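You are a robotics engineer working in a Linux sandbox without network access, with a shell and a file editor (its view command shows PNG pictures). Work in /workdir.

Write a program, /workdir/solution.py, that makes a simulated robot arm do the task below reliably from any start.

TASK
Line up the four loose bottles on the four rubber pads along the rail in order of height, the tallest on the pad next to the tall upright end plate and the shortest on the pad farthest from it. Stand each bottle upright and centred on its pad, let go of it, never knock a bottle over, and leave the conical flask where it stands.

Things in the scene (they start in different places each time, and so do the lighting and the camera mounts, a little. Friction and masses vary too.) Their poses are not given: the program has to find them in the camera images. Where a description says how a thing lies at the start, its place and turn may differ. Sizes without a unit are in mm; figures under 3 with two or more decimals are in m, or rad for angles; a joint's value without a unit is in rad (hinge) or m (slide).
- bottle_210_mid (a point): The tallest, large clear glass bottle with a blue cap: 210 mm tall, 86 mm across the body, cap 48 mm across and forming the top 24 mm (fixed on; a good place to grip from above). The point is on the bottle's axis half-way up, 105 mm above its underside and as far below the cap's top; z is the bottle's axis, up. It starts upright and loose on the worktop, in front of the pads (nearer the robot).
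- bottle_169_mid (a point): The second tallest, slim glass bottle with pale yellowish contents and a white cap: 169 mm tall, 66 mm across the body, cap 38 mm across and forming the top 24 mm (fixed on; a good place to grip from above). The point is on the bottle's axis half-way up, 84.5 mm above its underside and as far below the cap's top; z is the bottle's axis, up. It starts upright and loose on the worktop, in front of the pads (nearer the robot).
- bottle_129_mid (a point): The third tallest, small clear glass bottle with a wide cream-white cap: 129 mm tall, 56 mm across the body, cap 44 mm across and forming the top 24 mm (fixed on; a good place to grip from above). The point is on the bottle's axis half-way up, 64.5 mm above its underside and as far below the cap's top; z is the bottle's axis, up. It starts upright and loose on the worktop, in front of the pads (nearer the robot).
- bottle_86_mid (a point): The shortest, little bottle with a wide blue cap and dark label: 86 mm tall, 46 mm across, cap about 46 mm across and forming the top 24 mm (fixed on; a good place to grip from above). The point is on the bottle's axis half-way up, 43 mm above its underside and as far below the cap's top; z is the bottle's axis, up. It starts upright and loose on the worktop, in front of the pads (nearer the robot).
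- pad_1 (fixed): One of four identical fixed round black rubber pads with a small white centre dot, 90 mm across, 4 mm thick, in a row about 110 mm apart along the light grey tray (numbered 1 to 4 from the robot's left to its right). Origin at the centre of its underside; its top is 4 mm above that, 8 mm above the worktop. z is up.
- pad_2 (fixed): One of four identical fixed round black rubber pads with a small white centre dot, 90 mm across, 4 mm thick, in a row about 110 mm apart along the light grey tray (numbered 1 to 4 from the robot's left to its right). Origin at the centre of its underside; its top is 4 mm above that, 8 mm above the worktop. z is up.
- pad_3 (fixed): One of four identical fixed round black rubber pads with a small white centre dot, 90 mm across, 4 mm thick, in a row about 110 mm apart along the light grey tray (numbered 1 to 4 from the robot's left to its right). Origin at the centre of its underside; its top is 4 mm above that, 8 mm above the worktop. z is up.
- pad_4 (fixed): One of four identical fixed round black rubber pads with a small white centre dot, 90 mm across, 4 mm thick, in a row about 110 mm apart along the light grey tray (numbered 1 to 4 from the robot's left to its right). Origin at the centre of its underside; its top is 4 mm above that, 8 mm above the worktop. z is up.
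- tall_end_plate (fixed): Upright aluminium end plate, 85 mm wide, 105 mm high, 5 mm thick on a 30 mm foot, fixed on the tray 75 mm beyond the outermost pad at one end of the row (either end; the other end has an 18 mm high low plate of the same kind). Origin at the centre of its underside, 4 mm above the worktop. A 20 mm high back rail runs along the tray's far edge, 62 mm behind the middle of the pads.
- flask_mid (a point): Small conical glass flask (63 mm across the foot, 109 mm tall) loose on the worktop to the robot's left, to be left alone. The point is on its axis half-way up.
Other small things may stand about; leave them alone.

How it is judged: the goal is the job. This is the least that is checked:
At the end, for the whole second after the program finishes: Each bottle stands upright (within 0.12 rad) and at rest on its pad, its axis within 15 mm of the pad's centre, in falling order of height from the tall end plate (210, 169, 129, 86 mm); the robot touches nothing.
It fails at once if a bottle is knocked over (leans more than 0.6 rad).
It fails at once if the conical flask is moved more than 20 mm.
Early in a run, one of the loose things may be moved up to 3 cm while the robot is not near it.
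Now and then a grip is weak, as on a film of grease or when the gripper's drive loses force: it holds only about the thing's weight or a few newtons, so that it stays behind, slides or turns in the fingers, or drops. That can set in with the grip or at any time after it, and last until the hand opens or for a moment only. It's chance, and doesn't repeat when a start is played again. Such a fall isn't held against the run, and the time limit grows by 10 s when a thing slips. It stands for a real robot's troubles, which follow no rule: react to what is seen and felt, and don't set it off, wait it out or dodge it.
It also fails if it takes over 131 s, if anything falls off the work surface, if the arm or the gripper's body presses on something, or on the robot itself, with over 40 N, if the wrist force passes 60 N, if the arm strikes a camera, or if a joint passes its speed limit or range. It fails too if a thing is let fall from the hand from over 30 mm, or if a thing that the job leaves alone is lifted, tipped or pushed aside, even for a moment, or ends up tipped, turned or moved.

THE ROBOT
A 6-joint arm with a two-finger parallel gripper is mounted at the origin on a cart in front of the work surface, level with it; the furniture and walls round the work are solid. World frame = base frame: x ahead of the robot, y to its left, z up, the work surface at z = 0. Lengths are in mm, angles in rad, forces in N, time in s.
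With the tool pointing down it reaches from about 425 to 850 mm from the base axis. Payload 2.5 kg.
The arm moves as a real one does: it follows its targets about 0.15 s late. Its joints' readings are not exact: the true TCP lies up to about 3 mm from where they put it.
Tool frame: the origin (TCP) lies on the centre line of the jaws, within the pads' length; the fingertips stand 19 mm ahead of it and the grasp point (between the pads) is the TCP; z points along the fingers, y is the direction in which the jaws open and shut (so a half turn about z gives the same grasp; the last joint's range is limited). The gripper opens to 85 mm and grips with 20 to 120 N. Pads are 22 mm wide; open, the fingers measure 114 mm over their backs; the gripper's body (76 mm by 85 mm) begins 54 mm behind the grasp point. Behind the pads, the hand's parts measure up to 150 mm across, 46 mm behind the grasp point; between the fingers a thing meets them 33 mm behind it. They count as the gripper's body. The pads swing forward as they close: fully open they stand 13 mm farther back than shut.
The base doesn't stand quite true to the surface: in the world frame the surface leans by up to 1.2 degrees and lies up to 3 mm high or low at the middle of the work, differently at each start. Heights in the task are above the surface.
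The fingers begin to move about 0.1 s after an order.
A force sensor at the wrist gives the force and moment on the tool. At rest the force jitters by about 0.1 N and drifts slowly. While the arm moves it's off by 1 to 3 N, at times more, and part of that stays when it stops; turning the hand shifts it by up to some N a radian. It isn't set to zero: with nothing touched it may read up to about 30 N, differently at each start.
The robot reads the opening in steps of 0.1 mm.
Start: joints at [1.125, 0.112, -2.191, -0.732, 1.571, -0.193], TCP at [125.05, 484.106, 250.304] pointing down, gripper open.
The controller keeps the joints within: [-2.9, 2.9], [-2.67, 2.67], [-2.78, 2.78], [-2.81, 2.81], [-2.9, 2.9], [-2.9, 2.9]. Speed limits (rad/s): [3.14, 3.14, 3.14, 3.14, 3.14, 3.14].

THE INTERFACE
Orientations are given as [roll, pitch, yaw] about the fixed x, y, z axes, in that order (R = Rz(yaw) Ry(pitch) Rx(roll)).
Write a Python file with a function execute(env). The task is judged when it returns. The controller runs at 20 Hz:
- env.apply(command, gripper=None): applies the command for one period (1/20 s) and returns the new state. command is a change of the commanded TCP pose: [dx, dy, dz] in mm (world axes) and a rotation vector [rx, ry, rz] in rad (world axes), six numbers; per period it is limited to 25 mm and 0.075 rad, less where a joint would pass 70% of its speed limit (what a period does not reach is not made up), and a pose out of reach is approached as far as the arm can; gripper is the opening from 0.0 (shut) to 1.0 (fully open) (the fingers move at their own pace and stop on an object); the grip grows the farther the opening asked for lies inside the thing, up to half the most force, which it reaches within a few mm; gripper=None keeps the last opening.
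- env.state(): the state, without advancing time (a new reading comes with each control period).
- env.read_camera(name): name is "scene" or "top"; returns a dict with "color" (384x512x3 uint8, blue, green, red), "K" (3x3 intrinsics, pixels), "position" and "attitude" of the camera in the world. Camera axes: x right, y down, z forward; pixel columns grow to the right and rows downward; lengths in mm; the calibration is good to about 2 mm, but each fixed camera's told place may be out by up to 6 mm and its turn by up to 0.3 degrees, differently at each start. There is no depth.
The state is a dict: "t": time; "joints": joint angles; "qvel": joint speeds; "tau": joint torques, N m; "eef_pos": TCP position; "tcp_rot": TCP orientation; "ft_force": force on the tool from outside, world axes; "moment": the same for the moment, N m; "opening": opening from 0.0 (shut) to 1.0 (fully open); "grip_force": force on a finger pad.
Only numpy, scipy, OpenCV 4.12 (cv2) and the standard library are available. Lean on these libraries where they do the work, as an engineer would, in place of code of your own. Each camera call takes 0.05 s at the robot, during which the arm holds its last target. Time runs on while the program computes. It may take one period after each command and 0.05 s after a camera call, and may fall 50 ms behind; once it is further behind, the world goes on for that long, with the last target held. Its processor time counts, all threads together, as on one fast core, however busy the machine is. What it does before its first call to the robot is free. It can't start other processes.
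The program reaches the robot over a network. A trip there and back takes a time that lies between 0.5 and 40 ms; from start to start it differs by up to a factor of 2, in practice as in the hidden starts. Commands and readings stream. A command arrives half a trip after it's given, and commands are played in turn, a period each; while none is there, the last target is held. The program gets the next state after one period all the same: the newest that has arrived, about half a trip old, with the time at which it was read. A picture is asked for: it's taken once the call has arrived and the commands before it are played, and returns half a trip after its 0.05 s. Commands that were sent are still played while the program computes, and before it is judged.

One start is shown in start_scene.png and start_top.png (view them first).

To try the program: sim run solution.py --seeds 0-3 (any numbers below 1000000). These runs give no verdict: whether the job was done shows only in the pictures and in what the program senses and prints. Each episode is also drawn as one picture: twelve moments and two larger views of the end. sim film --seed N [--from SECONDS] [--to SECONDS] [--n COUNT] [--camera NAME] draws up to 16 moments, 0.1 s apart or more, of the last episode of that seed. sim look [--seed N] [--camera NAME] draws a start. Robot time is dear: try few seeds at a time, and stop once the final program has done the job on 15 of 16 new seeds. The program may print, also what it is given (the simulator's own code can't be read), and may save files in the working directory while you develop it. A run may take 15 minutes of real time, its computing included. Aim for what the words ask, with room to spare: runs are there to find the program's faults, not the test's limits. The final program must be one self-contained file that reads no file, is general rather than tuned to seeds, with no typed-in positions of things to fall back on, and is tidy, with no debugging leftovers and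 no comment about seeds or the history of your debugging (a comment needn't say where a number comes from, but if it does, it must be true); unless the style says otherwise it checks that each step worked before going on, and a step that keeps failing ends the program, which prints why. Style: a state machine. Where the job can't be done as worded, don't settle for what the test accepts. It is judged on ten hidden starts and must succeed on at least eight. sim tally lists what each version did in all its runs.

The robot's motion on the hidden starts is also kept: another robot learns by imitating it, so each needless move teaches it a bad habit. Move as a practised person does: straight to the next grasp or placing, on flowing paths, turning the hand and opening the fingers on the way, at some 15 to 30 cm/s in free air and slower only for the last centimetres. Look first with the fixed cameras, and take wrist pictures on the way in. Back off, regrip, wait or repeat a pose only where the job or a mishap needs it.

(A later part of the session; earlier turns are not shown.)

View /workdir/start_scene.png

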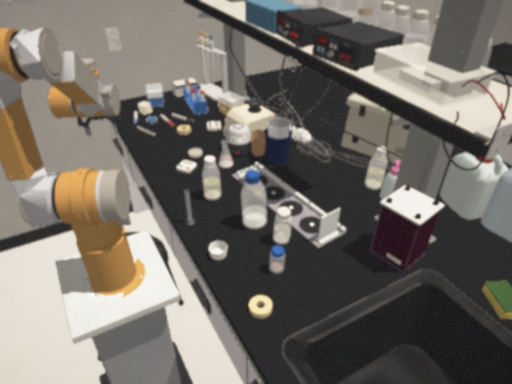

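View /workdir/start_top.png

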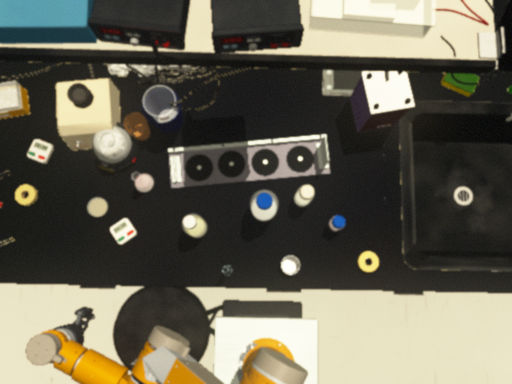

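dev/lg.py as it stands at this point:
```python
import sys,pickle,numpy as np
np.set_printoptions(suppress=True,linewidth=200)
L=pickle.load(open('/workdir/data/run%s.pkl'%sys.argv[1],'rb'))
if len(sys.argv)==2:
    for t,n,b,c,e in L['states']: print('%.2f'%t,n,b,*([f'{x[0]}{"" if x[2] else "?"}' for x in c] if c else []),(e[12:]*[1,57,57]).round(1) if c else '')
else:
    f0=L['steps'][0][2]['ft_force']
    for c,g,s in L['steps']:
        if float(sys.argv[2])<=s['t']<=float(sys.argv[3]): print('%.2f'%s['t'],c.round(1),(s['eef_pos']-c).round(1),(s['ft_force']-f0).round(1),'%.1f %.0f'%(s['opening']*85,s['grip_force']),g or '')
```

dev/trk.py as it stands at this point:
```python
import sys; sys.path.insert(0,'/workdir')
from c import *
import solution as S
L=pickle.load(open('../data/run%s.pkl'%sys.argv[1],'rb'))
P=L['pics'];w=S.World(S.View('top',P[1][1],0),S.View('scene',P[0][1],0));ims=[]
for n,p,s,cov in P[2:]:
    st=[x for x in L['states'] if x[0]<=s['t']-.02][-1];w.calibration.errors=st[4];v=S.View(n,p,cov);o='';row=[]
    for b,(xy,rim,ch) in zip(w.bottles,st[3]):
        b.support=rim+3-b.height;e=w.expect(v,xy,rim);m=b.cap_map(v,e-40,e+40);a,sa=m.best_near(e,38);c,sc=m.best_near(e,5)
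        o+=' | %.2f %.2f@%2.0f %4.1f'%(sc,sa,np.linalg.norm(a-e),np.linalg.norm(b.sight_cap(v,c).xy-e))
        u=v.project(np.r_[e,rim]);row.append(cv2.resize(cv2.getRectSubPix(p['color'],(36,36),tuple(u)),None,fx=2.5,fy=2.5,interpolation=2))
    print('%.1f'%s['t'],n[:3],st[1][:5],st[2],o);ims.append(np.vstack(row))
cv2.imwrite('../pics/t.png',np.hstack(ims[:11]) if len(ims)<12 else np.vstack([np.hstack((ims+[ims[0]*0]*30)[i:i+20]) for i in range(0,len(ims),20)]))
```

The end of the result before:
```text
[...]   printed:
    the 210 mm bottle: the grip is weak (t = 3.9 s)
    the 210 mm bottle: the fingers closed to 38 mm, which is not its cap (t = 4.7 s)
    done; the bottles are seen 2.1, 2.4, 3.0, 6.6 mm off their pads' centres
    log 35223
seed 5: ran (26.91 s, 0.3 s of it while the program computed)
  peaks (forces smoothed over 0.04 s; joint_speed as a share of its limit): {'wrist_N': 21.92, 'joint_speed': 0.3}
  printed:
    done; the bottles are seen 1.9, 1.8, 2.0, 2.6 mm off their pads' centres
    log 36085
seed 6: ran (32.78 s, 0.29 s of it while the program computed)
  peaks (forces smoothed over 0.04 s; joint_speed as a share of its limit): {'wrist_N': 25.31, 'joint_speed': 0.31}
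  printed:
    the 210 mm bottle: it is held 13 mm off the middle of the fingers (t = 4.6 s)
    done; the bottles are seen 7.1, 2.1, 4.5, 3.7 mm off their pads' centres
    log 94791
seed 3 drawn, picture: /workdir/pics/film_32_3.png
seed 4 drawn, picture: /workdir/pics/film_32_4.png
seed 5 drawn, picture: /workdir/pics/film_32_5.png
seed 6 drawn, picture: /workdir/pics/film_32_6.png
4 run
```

```bash
cd /workdir/dev; cat > pk.py <<'E'
import sys,pickle,numpy as np
for nm in sys.argv[1:]:
    L=pickle.load(open('/workdir/data/run%s.pkl'%nm,'rb'));S=L['steps'];st=L['states'];f0=S[0][2]['ft_force'];o=[]
    for a,b in zip(st,st[1:]+[(999,)]):
        X=[s for _,_,s in S if a[0]<s['t']<=b[0]]
        if X: o.append('%.1f %s%s F%.0f'%(a[0],a[1],a[2] if a[1]=='reach' else '',max(np.linalg.norm(s['ft_force']-f0) for s in X))+(' op%.1f'%(X[-1]['opening']*85) if a[1] in('grip','carry') else ''))
    print(nm,' | '.join(o),'q3min %.2f'%min(s['joints'][2] for _,_,s in S))
E
python3 pk.py 48902 35223 36085 94791; python3 lg.py 35223 2.7 5.4;python3 lg.py 35223 | cut -c1-130|head -14; python3 lg.py 94791 3.6 6.2; python3 lg.py 94791 | cut -c1-130|head -14;python3 lg.py 48902 9.9 12.2; python3 trk.py 94791 | head -8
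```

View /workdir/pics/film_32_4.png

```text
48902 0.1 reach210 F4 | 3.6 grip F15 op47.8 | 4.2 carry F10 op47.3 | 6.9 release F10 | 7.2 reach169 F4 | 9.4 grip F4 op36.5 | 10.0 carry F13 op22.1 | 10.6 set_down F1 | 10.9 regrip F2 | 11.9 grip F3 op36.3 | 12.5 carry F12 op36.3 | 15.8 release F17 | 16.1 reach210 F3 | 18.0 grip F4 op45.5 | 18.5 carry F8 op45.3 | 19.8 release F7 | 20.1 reach129 F5 | 23.3 grip F16 op43.0 | 23.8 carry F19 op43.0 | 26.2 release F25 | 26.5 reach86 F4 | 29.0 grip F18 op41.6 | 29.6 carry F19 op41.6 | 32.4 release F24 | 32.7 finish F2 q3min -2.42
35223 0.1 reach210 F4 | 3.3 grip F4 op66.2 | 4.2 grip F9 op37.7 | 4.7 let_go F11 | 5.0 stand_back F2 | 6.9 reach210 F4 | 8.8 grip F9 op47.3 | 9.3 carry F8 op47.2 | 12.4 release F9 | 12.7 reach169 F6 | 15.6 grip F3 op38.9 | 16.1 carry F12 op38.9 | 18.9 release F16 | 19.2 reach129 F2 | 21.6 grip F5 op44.9 | 22.1 carry F21 op44.9 | 25.0 release F25 | 25.3 reach86 F4 | 29.0 grip F7 op41.9 | 29.6 carry F16 op41.9 | 34.1 release F20 | 34.4 finish F3 q3min -2.48
36085 0.1 reach210 F4 | 2.9 grip F5 op46.4 | 3.5 carry F8 op46.4 | 7.2 release F13 | 7.5 reach169 F2 | 9.6 grip F5 op36.5 | 10.2 carry F8 op36.5 | 13.1 release F14 | 13.4 reach129 F4 | 15.7 grip F6 op43.1 | 16.2 carry F15 op43.0 | 18.2 release F22 | 18.5 reach86 F3 | 21.0 grip F18 op41.5 | 21.6 carry F16 op41.4 | 24.5 release F25 | 24.8 finish F2 q3min -2.52
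94791 0.1 reach210 F3 | 4.0 grip F5 op64.6 | 4.8 regrip F1 | 5.2 grip F3 op47.7 | 5.7 carry F13 op47.7 | 8.6 release F16 | 8.8 reach169 F4 | 12.1 grip F3 op37.7 | 12.7 carry F9 op37.7 | 16.0 release F12 | 16.3 reach129 F4 | 19.2 grip F7 op44.1 | 19.7 carry F25 op44.1 | 23.4 release F28 | 23.7 reach86 F3 | 26.4 grip F11 op42.2 | 27.0 carry F18 op42.2 | 30.4 release F20 | 30.7 finish F2 q3min -2.57
2.76 [416.3  87.2 229. ] [-0.5  2.1 14.3] [ 0.2 -0.6  0.3] 85.0 0 
2.81 [416.3  87.2 225.1] [-1.1  1.  13.4] [-0.8 -0.4 -1.1] 85.0 0 
2.86 [416.3  87.2 220.4] [-0.1  0.4 15.1] [ 0.5 -0.3  0.4] 85.0 0 
2.98 [416.7  87.2 216.3] [-0.6 -0.1  8.8] [ 0.3  1.1 -1. ] 85.0 0 
3.02 [417.6  87.2 214. ] [-1.8 -0.1  8.2] [-0.6 -0.  -1. ] 85.0 0 
3.08 [418.7  87.2 211.8] [-2.  -0.1  8.8] [0.1 0.2 0.4] 85.0 0 
3.12 [419.9  87.2 209.5] [-2.4 -0.1  8.6] [-0.   0.7  0.6] 85.0 0 
3.17 [420.8  87.1 207.3] [-2.6 -0.1  8. ] [0.1 0.1 0.6] 85.0 0 
3.23 [421.1  87.1 205.1] [-2.1 -0.1  7.6] [ 0.7  0.4 -0.1] 85.0 0 
3.27 [421.1  87.1 202.8] [-1.1 -0.1  7.4] [0.8 0.1 0.1] 85.0 0 
3.33 [421.1  87.1 201. ] [-0.4 -0.2  6.9] [ 0.8 -0.2  0.6] 85.0 0 
3.38 [421.1  87.1 201. ] [-0.  -0.2  4.5] [0.9 0.6 0.3] 85.0 0 0.3764705882352941
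3.42 [421.1  87.1 201. ] [-0.1 -0.2  2.2] [ 1.3 -0.2 -0.5] 85.0 0 0.3764705882352941
3.48 [421.1  87.1 201. ] [-0.3 -0.2  0.6] [ 0.3 -0.1 -0.7] 81.6 0 0.3764705882352941
3.52 [421.1  87.1 201. ] [-0.3 -0.2  0.1] [ 0.1  0.1 -0.2] 75.2 0 0.3764705882352941
3.64 [421.1  87.1 201. ] [ 0.2 -0.2  0.3] [ 0.3  0.4 -0.1] 58.7 0 
3.69 [421.1  87.1 201. ] [ 0.2 -0.2  0.4] [0.3 0.2 0. ] 51.4 0 
3.74 [421.1  87.1 201. ] [ 0.9 -0.2  1.2] [ 2.3 -0.7 -1.6] 46.9 58 
3.79 [421.1  87.1 201. ] [ 1.  -0.2  1.1] [1.4 0.5 3.1] 46.9 59 
3.91 [421.1  87.1 201. ] [ 0.8 -0.8  1.1] [-0.7 -2.8 -0.5] 41.6 58 1.0
3.96 [421.1  87.1 201. ] [ 0.8 -0.2  1. ] [-1.4  0.8  3.5] 41.3 53 1.0
4.01 [421.1  87.1 201. ] [ 0.1 -0.2  0.3] [-0.9 -0.3  0.8] 44.7 1 1.0
4.06 [421.1  87.1 201. ] [-0.3 -0.3 -0.3] [-1.5  0.4 -0.7] 51.8 1 1.0
4.11 [421.1  87.1 201. ] [-0.3 -0.3 -0.3] [-0.1  0.2 -0.4] 59.1 0 1.0
4.16 [421.1  87.1 201. ] [-0.1 -0.3 -0.2] [ 0.1 -0.3  0.1] 66.2 0 1.0
4.21 [421.1  87.1 201. ] [-0.3 -0.3 -0.4] [-0.   0.1 -0.3] 73.2 0 0.3764705882352941
4.26 [421.1  87.1 201. ] [-0.2 -0.3 -0.3] [ 0.3 -0.1 -0.2] 79.7 0 0.3764705882352941
4.31 [421.1  87.1 201. ] [-0.2 -0.2 -0.2] [ 0.  -0.  -0.1] 81.2 0 0.3764705882352941
4.36 [421.1  87.1 201. ] [-0.3 -0.2 -0.3] [ 0.1  0.  -0.1] 74.8 0 0.3764705882352941
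4.47 [421.1  87.1 201. ] [-0.4 -0.2 -0.4] [ 0.1  0.1 -0.1] 58.3 0 
4.53 [421.1  87.1 201. ] [-0.4  0.1 -0.4] [-3.1  1.5  5.3] 51.0 2 
4.58 [421.1  87.1 201. ] [-0.   0.1  0.1] [-1.8  1.1  4.7] 43.4 2 
4.62 [421.1  87.1 201. ] [0.5 0.1 0.7] [-0.8  0.4  3.5] 37.7 49 
4.67 [421.1  87.1 201. ] [0.3 0.  0.5] [-2.7 -0.1  8.8] 37.7 50 
4.79 [421.1  87.1 201. ] [0.3 0.1 0.5] [-3.4  0.5 10.6] 37.7 50 1.0
4.84 [421.1  87.1 201. ] [0.3 0.1 0.5] [-3.5  0.7 10.5] 37.7 50 1.0
4.89 [421.1  87.1 201. ] [-0.2  0.  -0.2] [-1.3  0.6  4.6] 41.3 2 1.0
4.94 [421.1  87.1 201. ] [-1. -0. -1.] [-0.9  0.4 -1.1] 48.5 0 1.0
4.99 [421.1  87.1 201. ] [-0.5 -0.1 -0.5] [0.4 0.  0.5] 55.7 0 1.0
5.04 [421.1  87.1 201. ] [-0.7 -0.  -0.7] [ 0.2  0.3 -0.3] 63.1 0 1.0
5.09 [421.1  87.1 202.4] [-0.8 -0.  -2.3] [-0.2  0.5 -0.6] 70.0 0 
5.14 [421.1  87.1 205.4] [-0.5 -0.1 -5. ] [0.5 0.2 0.5] 76.7 0 
5.19 [421.1  87.1 210.2] [ -1.3  -0.1 -10.3] [-0.   0.1 -0.9] 83.2 0 
5.24 [421.1  87.1 216.7] [ -2.3  -0.  -16.3] [ 0.4  0.2 -1.9] 85.0 0 
5.29 [421.1  87.1 224.9] [ -2.1  -0.1 -21.4] [ 0.   0.2 -0.6] 85.0 0 
5.34 [421.1  87.1 234.8] [ -1.8  -0.1 -26.3] [-0.5 -0.1 -0.9] 85.0 0 
5.39 [421.1  87.1 243.9] [ -1.8  -0.1 -29.2] [-0.7 -0.2 -0.8] 85.0 0 
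0.00 survey None 
0.12 choose None [416.3  87.2] [503.  226.2] [ 528.7 -111.4] [ 519.4 -356.1] [ 0.7 -0.3 -0.2]
0.12 reach 210 [416.3  87.2] [503.  226.2] [ 528.7 -111.4] [ 519.4 -356.1] [ 0.7 -0.3 -0.2]
3.33 grip 210 [421.1  87.1] [507.8 226.1] [ 533.6 -111.6] [ 524.4 -356.4] [ 0.6 -0.3 -0.2]
4.16 grip 210 [421.6  87.1] [508.3 226.1] [ 534.  -111.8] [ 524.8 -356.5] [ 0.6 -0.3 -0.2]
4.74 let_go 210 [421.7  87.1] [508.4 226.1] [ 534.1 -111.7] [ 525.2 -356.7] [ 0.6 -0.3 -0.2]
5.04 stand_back 210 [421.4  87.3]? [508.4 226.1] [ 534.1 -111.7] [ 525.2 -356.7] [ 0.6 -0.3 -0.2]
6.92 choose 210 [423.  109.3] [508.5 226.2] [ 534.1 -111.8] [ 525.1 -356.7] [ 0.6 -0.3 -0.2]
6.92 reach 210 [423.  109.3] [508.5 226.2] [ 534.1 -111.8] [ 525.1 -356.7] [ 0.6 -0.3 -0.2]
8.79 grip 210 [423.  109.3] [508.5 226.2] [ 534.1 -111.8] [ 525.1 -356.7] [ 0.6 -0.3 -0.2]
9.32 carry 210 [423.  109.3] [508.6 226.1] [ 534.1 -112. ] [ 525.4 -356.8] [ 0.6 -0.3 -0.2]
12.43 release 210 [423.  109.3] [508.6 226.1] [ 534.1 -112. ] [ 525.4 -356.8] [ 0.6 -0.3 -0.2]
12.70 choose 210 [ 683.9 -128.5]? [508.9 226.4] [ 535.1 -112.1] [ 526.7 -357.1] [ 0.6 -0.4 -0.2]
12.70 reach 169 [ 683.9 -128.5]? [508.9 226.4] [ 535.1 -112.1] [ 526.7 -357.1] [ 0.6 -0.4 -0.2]
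3.68 [ 460.4 -100.8  217.9] [-0.5  0.5  7.7] [-0.6  0.3 -0.8] 85.0 0 
3.73 [ 460.4 -100.8  215.5] [-0.9  0.6  7. ] [-0.5  0.  -0.8] 85.0 0 
3.78 [ 460.3 -100.8  213.3] [-0.   0.3  7.8] [-0.3  0.4  0.9] 85.0 0 
3.83 [ 460.3 -100.8  211.1] [ 0.4 -0.   7.8] [-0.3 -0.4  0.3] 85.0 0 
3.88 [ 460.2 -100.8  208.8] [0.3 0.1 7.4] [-0.3  0.3  0.1] 85.0 0 
3.93 [ 460.2 -100.8  206.6] [0.2 0.1 7.1] [ 0.3  0.3 -0.4] 85.0 0 
3.98 [ 460.2 -100.8  204.4] [0.1 0.2 7.1] [-0.3  0.5 -0. ] 85.0 0 
4.03 [ 460.2 -100.8  202.5] [0.2 0.1 6.7] [-0.4 -0.3  0.1] 85.0 0 
4.08 [ 460.2 -100.8  202.5] [0.2 0.1 4.4] [-0.7 -0.3  0.3] 85.0 0 0.3764705882352941
4.13 [ 460.2 -100.8  202.5] [0.  0.1 2.2] [-0.2  0.1 -0.1] 85.0 0 0.3764705882352941
4.18 [ 460.2 -100.8  202.5] [-0.2  0.1  0.6] [-0.1  0.2 -0.2] 81.6 0 0.3764705882352941
4.23 [ 460.2 -100.8  202.5] [-0.3  0.1  0. ] [-0.7 -0.3  0.2] 75.2 0 0.3764705882352941
4.35 [ 460.2 -100.8  202.5] [ 0.3 -0.2  0.6] [-1.   0.4  2.1] 58.7 1 
4.40 [ 460.2 -100.8  202.5] [ 0.3 -0.2  0.5] [-1.   0.5  1.9] 51.4 1 
4.45 [ 460.2 -100.8  202.5] [ 0.8 -0.3  1.2] [ 2.3  0.9 -0.3] 46.8 56 
4.50 [ 460.2 -100.8  202.5] [ 0.8 -0.5  1.2] [ 0.1 -0.7  2.3] 46.8 55 
4.62 [ 460.2 -100.8  202.5] [ 0.8 -0.5  1.1] [-0.1 -0.1  4. ] 46.8 56 1.0
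4.67 [ 460.2 -100.8  202.5] [ 0.8 -0.4  1.1] [-0.3  0.   4.9] 46.8 56 1.0
4.72 [ 460.2 -100.8  202.5] [ 0.4 -0.3  0.7] [-0.2  0.6  1.9] 50.3 0 1.0
4.78 [ 460.2 -100.8  202.5] [-0.5  0.1 -0.6] [-0.8  0.5 -0.6] 57.4 0 1.0
4.83 [ 460.2 -100.8  202.5] [-0.6  0.2 -0.7] [-0.6  0.4  0. ] 64.6 0 1.0
4.88 [ 460.1 -102.   202.5] [-0.3  1.2 -0.6] [-0.1 -0.   0.3] 71.6 0 
4.92 [ 459.9 -103.9  202.5] [-0.2  3.2 -0.6] [-0.1  0.3  0.2] 78.2 0 
4.97 [ 459.7 -105.9  202.5] [-0.1  4.8 -0.6] [-0.1  0.3  0.2] 84.2 0 
5.03 [ 459.5 -107.9  202.5] [-0.1  5.7 -0.6] [-0.1  0.6  0.6] 85.0 0 
5.08 [ 459.3 -109.9  202.5] [-0.3  6.2 -0.9] [-0.   0.1  0. ] 85.0 0 
5.12 [ 459.1 -111.9  202.5] [-0.3  6.3 -1. ] [ 0.5 -0.2 -0.8] 85.0 0 
5.17 [ 459.  -113.5  202.5] [-0.1  5.9 -0.7] [-0.  -0.   0.1] 85.0 0 
5.22 [ 459.  -113.5  202.5] [-0.1  3.8 -0.5] [-0.7 -0.1 -0. ] 85.0 0 0.3764705882352941
5.28 [ 459.  -113.5  202.5] [-0.2  1.9 -0.4] [ 0.  -0.  -0.2] 85.0 0 0.3764705882352941
5.33 [ 459.  -113.5  202.5] [-0.2  0.8 -0.3] [-0.2 -0.2 -0.2] 81.6 0 0.3764705882352941
5.38 [ 459.  -113.5  202.5] [-0.2  0.3 -0.2] [-0.   0.1  0.1] 75.2 0 0.3764705882352941
5.49 [ 459.  -113.5  202.5] [-0.  -0.1  0. ] [-1.1  0.2  2.2] 58.7 1 
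5.54 [ 459.  -113.5  202.5] [-0.  -0.1  0. ] [-0.9  0.1  2. ] 51.4 1 
5.59 [ 459.  -113.5  202.5] [ 0.5 -0.2  0.6] [0.8 0.4 2.7] 47.8 56 
5.64 [ 459.  -113.5  202.5] [ 0.5 -0.4  0.6] [-0.1 -0.6  2.2] 47.7 56 
5.77 [ 459.  -113.5  203.9] [ 0.5 -0.3 -0.8] [-0.3 -0.2  3.3] 47.7 56 
5.82 [ 459.  -113.5  207. ] [ 0.5 -0.3 -3.8] [-0.3 -0.2  3.8] 47.7 56 
5.87 [ 459.  -113.5  211.7] [ 0.3 -0.2 -8.6] [ 1.4 -0.6  2.9] 47.7 55 
5.92 [ 459.  -113.5  218.3] [ -0.6   0.2 -14.9] [ 0.9 -0.4 -1.3] 47.7 56 
5.97 [ 459.6 -114.   225.6] [ -3.1   1.6 -21.5] [-0.7  0.8 -5.1] 47.7 57 
6.02 [ 461.4 -115.1  231.2] [ -5.5   3.  -23.3] [-1.6 -0.1 -5.2] 47.7 57 
6.07 [ 464.3 -116.6  235.4] [ -7.5   4.2 -20.9] [-1.3  0.3 -3. ] 47.7 57 
6.12 [ 468.4 -118.3  238.2] [ -9.9   4.9 -16.8] [-1.4 -0.3 -2.2] 47.7 57 
6.17 [ 473.9 -119.8  239.9] [-13.2   5.2 -12.4] [-1.   0.2 -2.7] 47.7 57 
0.00 survey None 
0.13 choose None [ 460.5 -100.8] [ 353.2 -349.7] [450.1 246.8] [427.8  92.1] [ 1.6 -0.6 -0. ]
0.13 reach 210 [ 460.5 -100.8] [ 353.2 -349.7] [450.1 246.8] [427.8  92.1] [ 1.6 -0.6 -0. ]
4.03 grip 210 [ 460.2 -100.8] [ 353.  -349.7] [449.9 246.7] [427.6  92. ] [ 1.6 -0.6 -0. ]
4.83 regrip 210 [ 459.  -113.5] [ 353.4 -349.5] [450.3 246.5] [428.2  92.7] [ 1.6 -0.6 -0. ]
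5.17 grip 210 [ 459.  -113.5] [ 353.4 -349.5] [450.3 246.5] [428.2  92.7] [ 1.6 -0.6 -0. ]
5.72 carry 210 [ 459.  -113.2] [ 353.5 -349.3] [450.4 246.7] [428.7  92.9] [ 1.6 -0.6  0. ]
8.57 release 210 [ 459.  -113.2] [ 353.5 -349.3] [450.4 246.7] [428.7  92.9] [ 1.6 -0.6  0. ]
8.85 choose 210 [663.9  60.1]? [ 353.3 -349.3] [450.2 246.5] [428.5  92.7] [ 1.6 -0.6  0. ]
8.85 reach 169 [663.9  60.1]? [ 353.3 -349.3] [450.2 246.5] [428.5  92.7] [ 1.6 -0.6  0. ]
12.12 grip 169 [663.9  60.1]? [ 353.3 -349.3] [450.2 246.5] [428.5  92.7] [ 1.6 -0.6  0. ]
12.72 carry 169 [655.4  62.6] [ 353.3 -349.1] [450.1 246.5] [428.   92.8] [ 1.5 -0.5  0. ]
16.02 release 169 [655.4  62.6] [ 353.3 -349.1] [450.1 246.5] [428.   92.8] [ 1.5 -0.5  0. ]
16.31 choose 169 [655.1  62.6] [626.1 -50. ]? [450.2 246.6] [427.9  92.8] [ 1.5 -0.5  0. ]
9.90 [ 466.4 -201.1  157. ] [ 0.6 -0.6  1. ] [0.1 0.7 3.8] 36.5 63 
9.95 [ 466.4 -201.1  157. ] [ 0.6 -0.6  1. ] [ 0.3 -0.2  3.8] 36.5 59 
10.07 [ 466.4 -201.1  158.4] [ 0.9 -0.8  0. ] [0.1 0.7 9.4] 36.5 58 
10.12 [ 466.4 -201.1  161.4] [ 1.2 -1.2 -2.4] [-1.4 -0.1 12.5] 36.5 53 
10.17 [ 466.4 -201.1  166.2] [ 1.1 -1.1 -7.2] [ 0.  -0.7  9.3] 36.5 53 
10.22 [ 466.4 -201.1  172.8] [  0.3  -0.6 -13.3] [ 0.4 -1.   4.5] 36.5 49 
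10.27 [ 466.4 -201.1  181. ] [ -0.8   0.3 -20.3] [ 1.  -1.1 -0.5] 36.4 43 
10.32 [ 466.4 -201.1  190.9] [ -1.9   1.  -27.1] [-0.4 -1.3 -2.9] 36.4 34 
10.37 [ 466.4 -201.1  201.4] [ -2.2   1.3 -31.8] [-1.1  0.6 -3.5] 35.6 43 
10.42 [ 466.4 -201.1  211.8] [ -2.1   1.2 -34.2] [-1.  -1.1 -3.7] 34.3 45 
10.47 [ 466.4 -201.1  219.6] [ -1.1   0.5 -31.5] [-0.3 -0.6  0.1] 27.1 0 
10.52 [ 466.4 -201.1  224.8] [ -0.9   0.4 -26.8] [-0.9  0.3 -0.2] 22.2 0 
10.57 [ 466.4 -201.1  227.4] [ -0.6   0.3 -19.7] [-0.1  0.4  0.2] 22.1 0 
10.62 [ 466.4 -201.1  227.4] [ -0.2   0.  -11.4] [-0.2 -1.1  0. ] 21.9 0 1.0
10.67 [ 466.4 -201.1  227.4] [-0.  -0.1 -5.7] [-0.4 -0.2  0.5] 21.9 0 1.0
10.72 [ 466.4 -201.1  227.4] [-0.1 -0.  -2.7] [ 0.3 -0.1  0.4] 25.5 0 1.0
10.77 [ 466.4 -201.1  227.4] [-0.5  0.1 -2. ] [-0.2 -0.2 -0.1] 32.7 0 1.0
10.82 [ 466.4 -201.1  227.4] [-0.9  0.4 -2.1] [-0.1  0.1 -0.1] 40.2 0 1.0
10.87 [ 466.4 -201.1  227.4] [-1.   0.5 -2.2] [-0.2 -0.1 -0.5] 47.6 0 1.0
10.92 [ 466.4 -201.1  227.4] [-0.9  0.4 -2. ] [-0.2 -0.3 -0.2] 54.9 0 1.0
10.97 [ 466.4 -201.1  226.1] [-0.7  0.3 -0.4] [-0.1 -0.1 -0.2] 62.3 0 
11.02 [ 466.5 -201.1  223.2] [-0.5  0.2  2.9] [-0.  -0.2  0. ] 69.2 0 
11.07 [ 466.5 -201.1  218.7] [-0.5  0.3  7.3] [-0.4  0.1 -0.6] 76.1 0 
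11.12 [ 466.5 -201.1  212.5] [ 0.3 -0.1 13.5] [0.2 0.3 0.2] 82.5 0 
11.17 [ 466.5 -201.1  204.9] [ 1.1 -0.7 19.4] [-0.1 -0.2  0.9] 84.9 0 
11.22 [ 466.5 -201.1  198.2] [ 1.1 -0.7 21.6] [-0.2  0.1  1.7] 85.0 0 
11.27 [ 466.5 -201.1  192.6] [ 0.8 -0.5 20.9] [-0.6  0.1 -0.3] 85.0 0 
11.32 [ 466.5 -201.1  187.8] [ 0.5 -0.4 18.7] [-1.   0.  -0.4] 85.0 0 
11.37 [ 466.5 -201.1  183.7] [ 0.3 -0.2 16. ] [ 0.3  0.4 -0.1] 85.0 0 
11.42 [ 466.5 -201.1  180.1] [ 0.1 -0.1 13.7] [ 0.3 -0.  -0.3] 85.0 0 
11.47 [ 466.6 -201.1  177. ] [ 0.1 -0.1 11.8] [-0.8 -0.1 -0.5] 85.0 0 
11.52 [ 466.6 -201.1  174.2] [ 0.1 -0.1 10.3] [-0.1  0.3 -0.3] 85.0 0 
11.57 [ 466.6 -201.1  171.8] [ 0.2 -0.2  9.1] [-0.5  0.4  0. ] 85.0 0 
11.62 [ 466.6 -201.1  169.6] [ 0.3 -0.2  8.2] [ 0.2  0.  -0.4] 85.0 0 
11.67 [ 466.6 -201.1  167.4] [ 0.3 -0.2  7.6] [ 0.1 -0.2 -0.4] 85.0 0 
11.72 [ 466.6 -201.1  165.2] [ 0.3 -0.2  7.2] [-0.3  0.3 -0.2] 85.0 0 
11.77 [ 466.6 -201.1  163.1] [ 0.3 -0.2  7.1] [-0.2 -0.3 -0.3] 85.0 0 
11.82 [ 466.6 -201.1  160.9] [ 0.3 -0.3  7.1] [-0.3 -0.2 -0.7] 85.0 0 
11.87 [ 466.6 -201.1  158.7] [ 0.3 -0.2  7.1] [ 0.5  0.2 -0.5] 85.0 0 
11.92 [ 466.6 -201.1  156.9] [ 0.3 -0.2  6.6] [0.4 0.1 0.2] 85.0 0 
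11.97 [ 466.6 -201.1  156.9] [ 0.3 -0.1  4.4] [ 0.   0.3 -0.5] 85.0 0 0.25882352941176473
12.02 [ 466.6 -201.1  156.9] [ 0.1 -0.   2.2] [ 0.2 -0.2 -0.5] 85.0 0 0.25882352941176473
12.07 [ 466.6 -201.1  156.9] [-0.1  0.1  0.7] [-0.3 -0.2 -0.8] 81.6 0 0.25882352941176473
12.12 [ 466.6 -201.1  156.9] [-0.1  0.2  0.1] [-0.1  0.1 -0.2] 75.2 0 0.25882352941176473
2.7 sce reach 210  | 0.76 0.76@ 5  4.4 | 0.86 0.86@ 0  0.5 | 0.73 0.73@ 2  2.3 | 0.74 0.74@ 0  1.4
3.4 sce reach 210  | 0.73 0.73@ 2  3.6 | 0.86 0.86@ 0  0.4 | 0.76 0.76@ 0  1.2 | 0.76 0.76@ 0  2.2
3.6 top reach 210  | -0.00 -0.00@53  7.1 | 0.86 0.86@ 0  0.2 | 0.85 0.85@ 0  0.3 | 0.88 0.88@ 0  0.7
4.3 top grip 210  | -0.00 -0.00@53  7.1 | 0.86 0.86@ 0  0.1 | 0.84 0.84@ 0  0.3 | 0.88 0.88@ 0  0.6
4.6 sce grip 210  | 0.62 0.74@12 11.6 | 0.85 0.85@ 0  0.3 | 0.76 0.76@ 0  0.8 | 0.76 0.76@ 0  1.3
5.4 top grip 210  | -0.00 -0.00@53  7.1 | 0.86 0.86@ 0  0.0 | 0.84 0.84@ 0  0.1 | 0.88 0.88@ 0  0.5
5.7 sce grip 210  | 0.71 0.71@ 2  1.3 | 0.86 0.86@ 0  0.0 | 0.76 0.76@ 0  1.1 | 0.76 0.76@ 0  0.7
8.7 sce relea 210  | 0.00 -0.00@53  6.2 | 0.86 0.86@ 0  0.2 | 0.76 0.76@ 0  1.0 | 0.71 0.71@ 2  2.7
```

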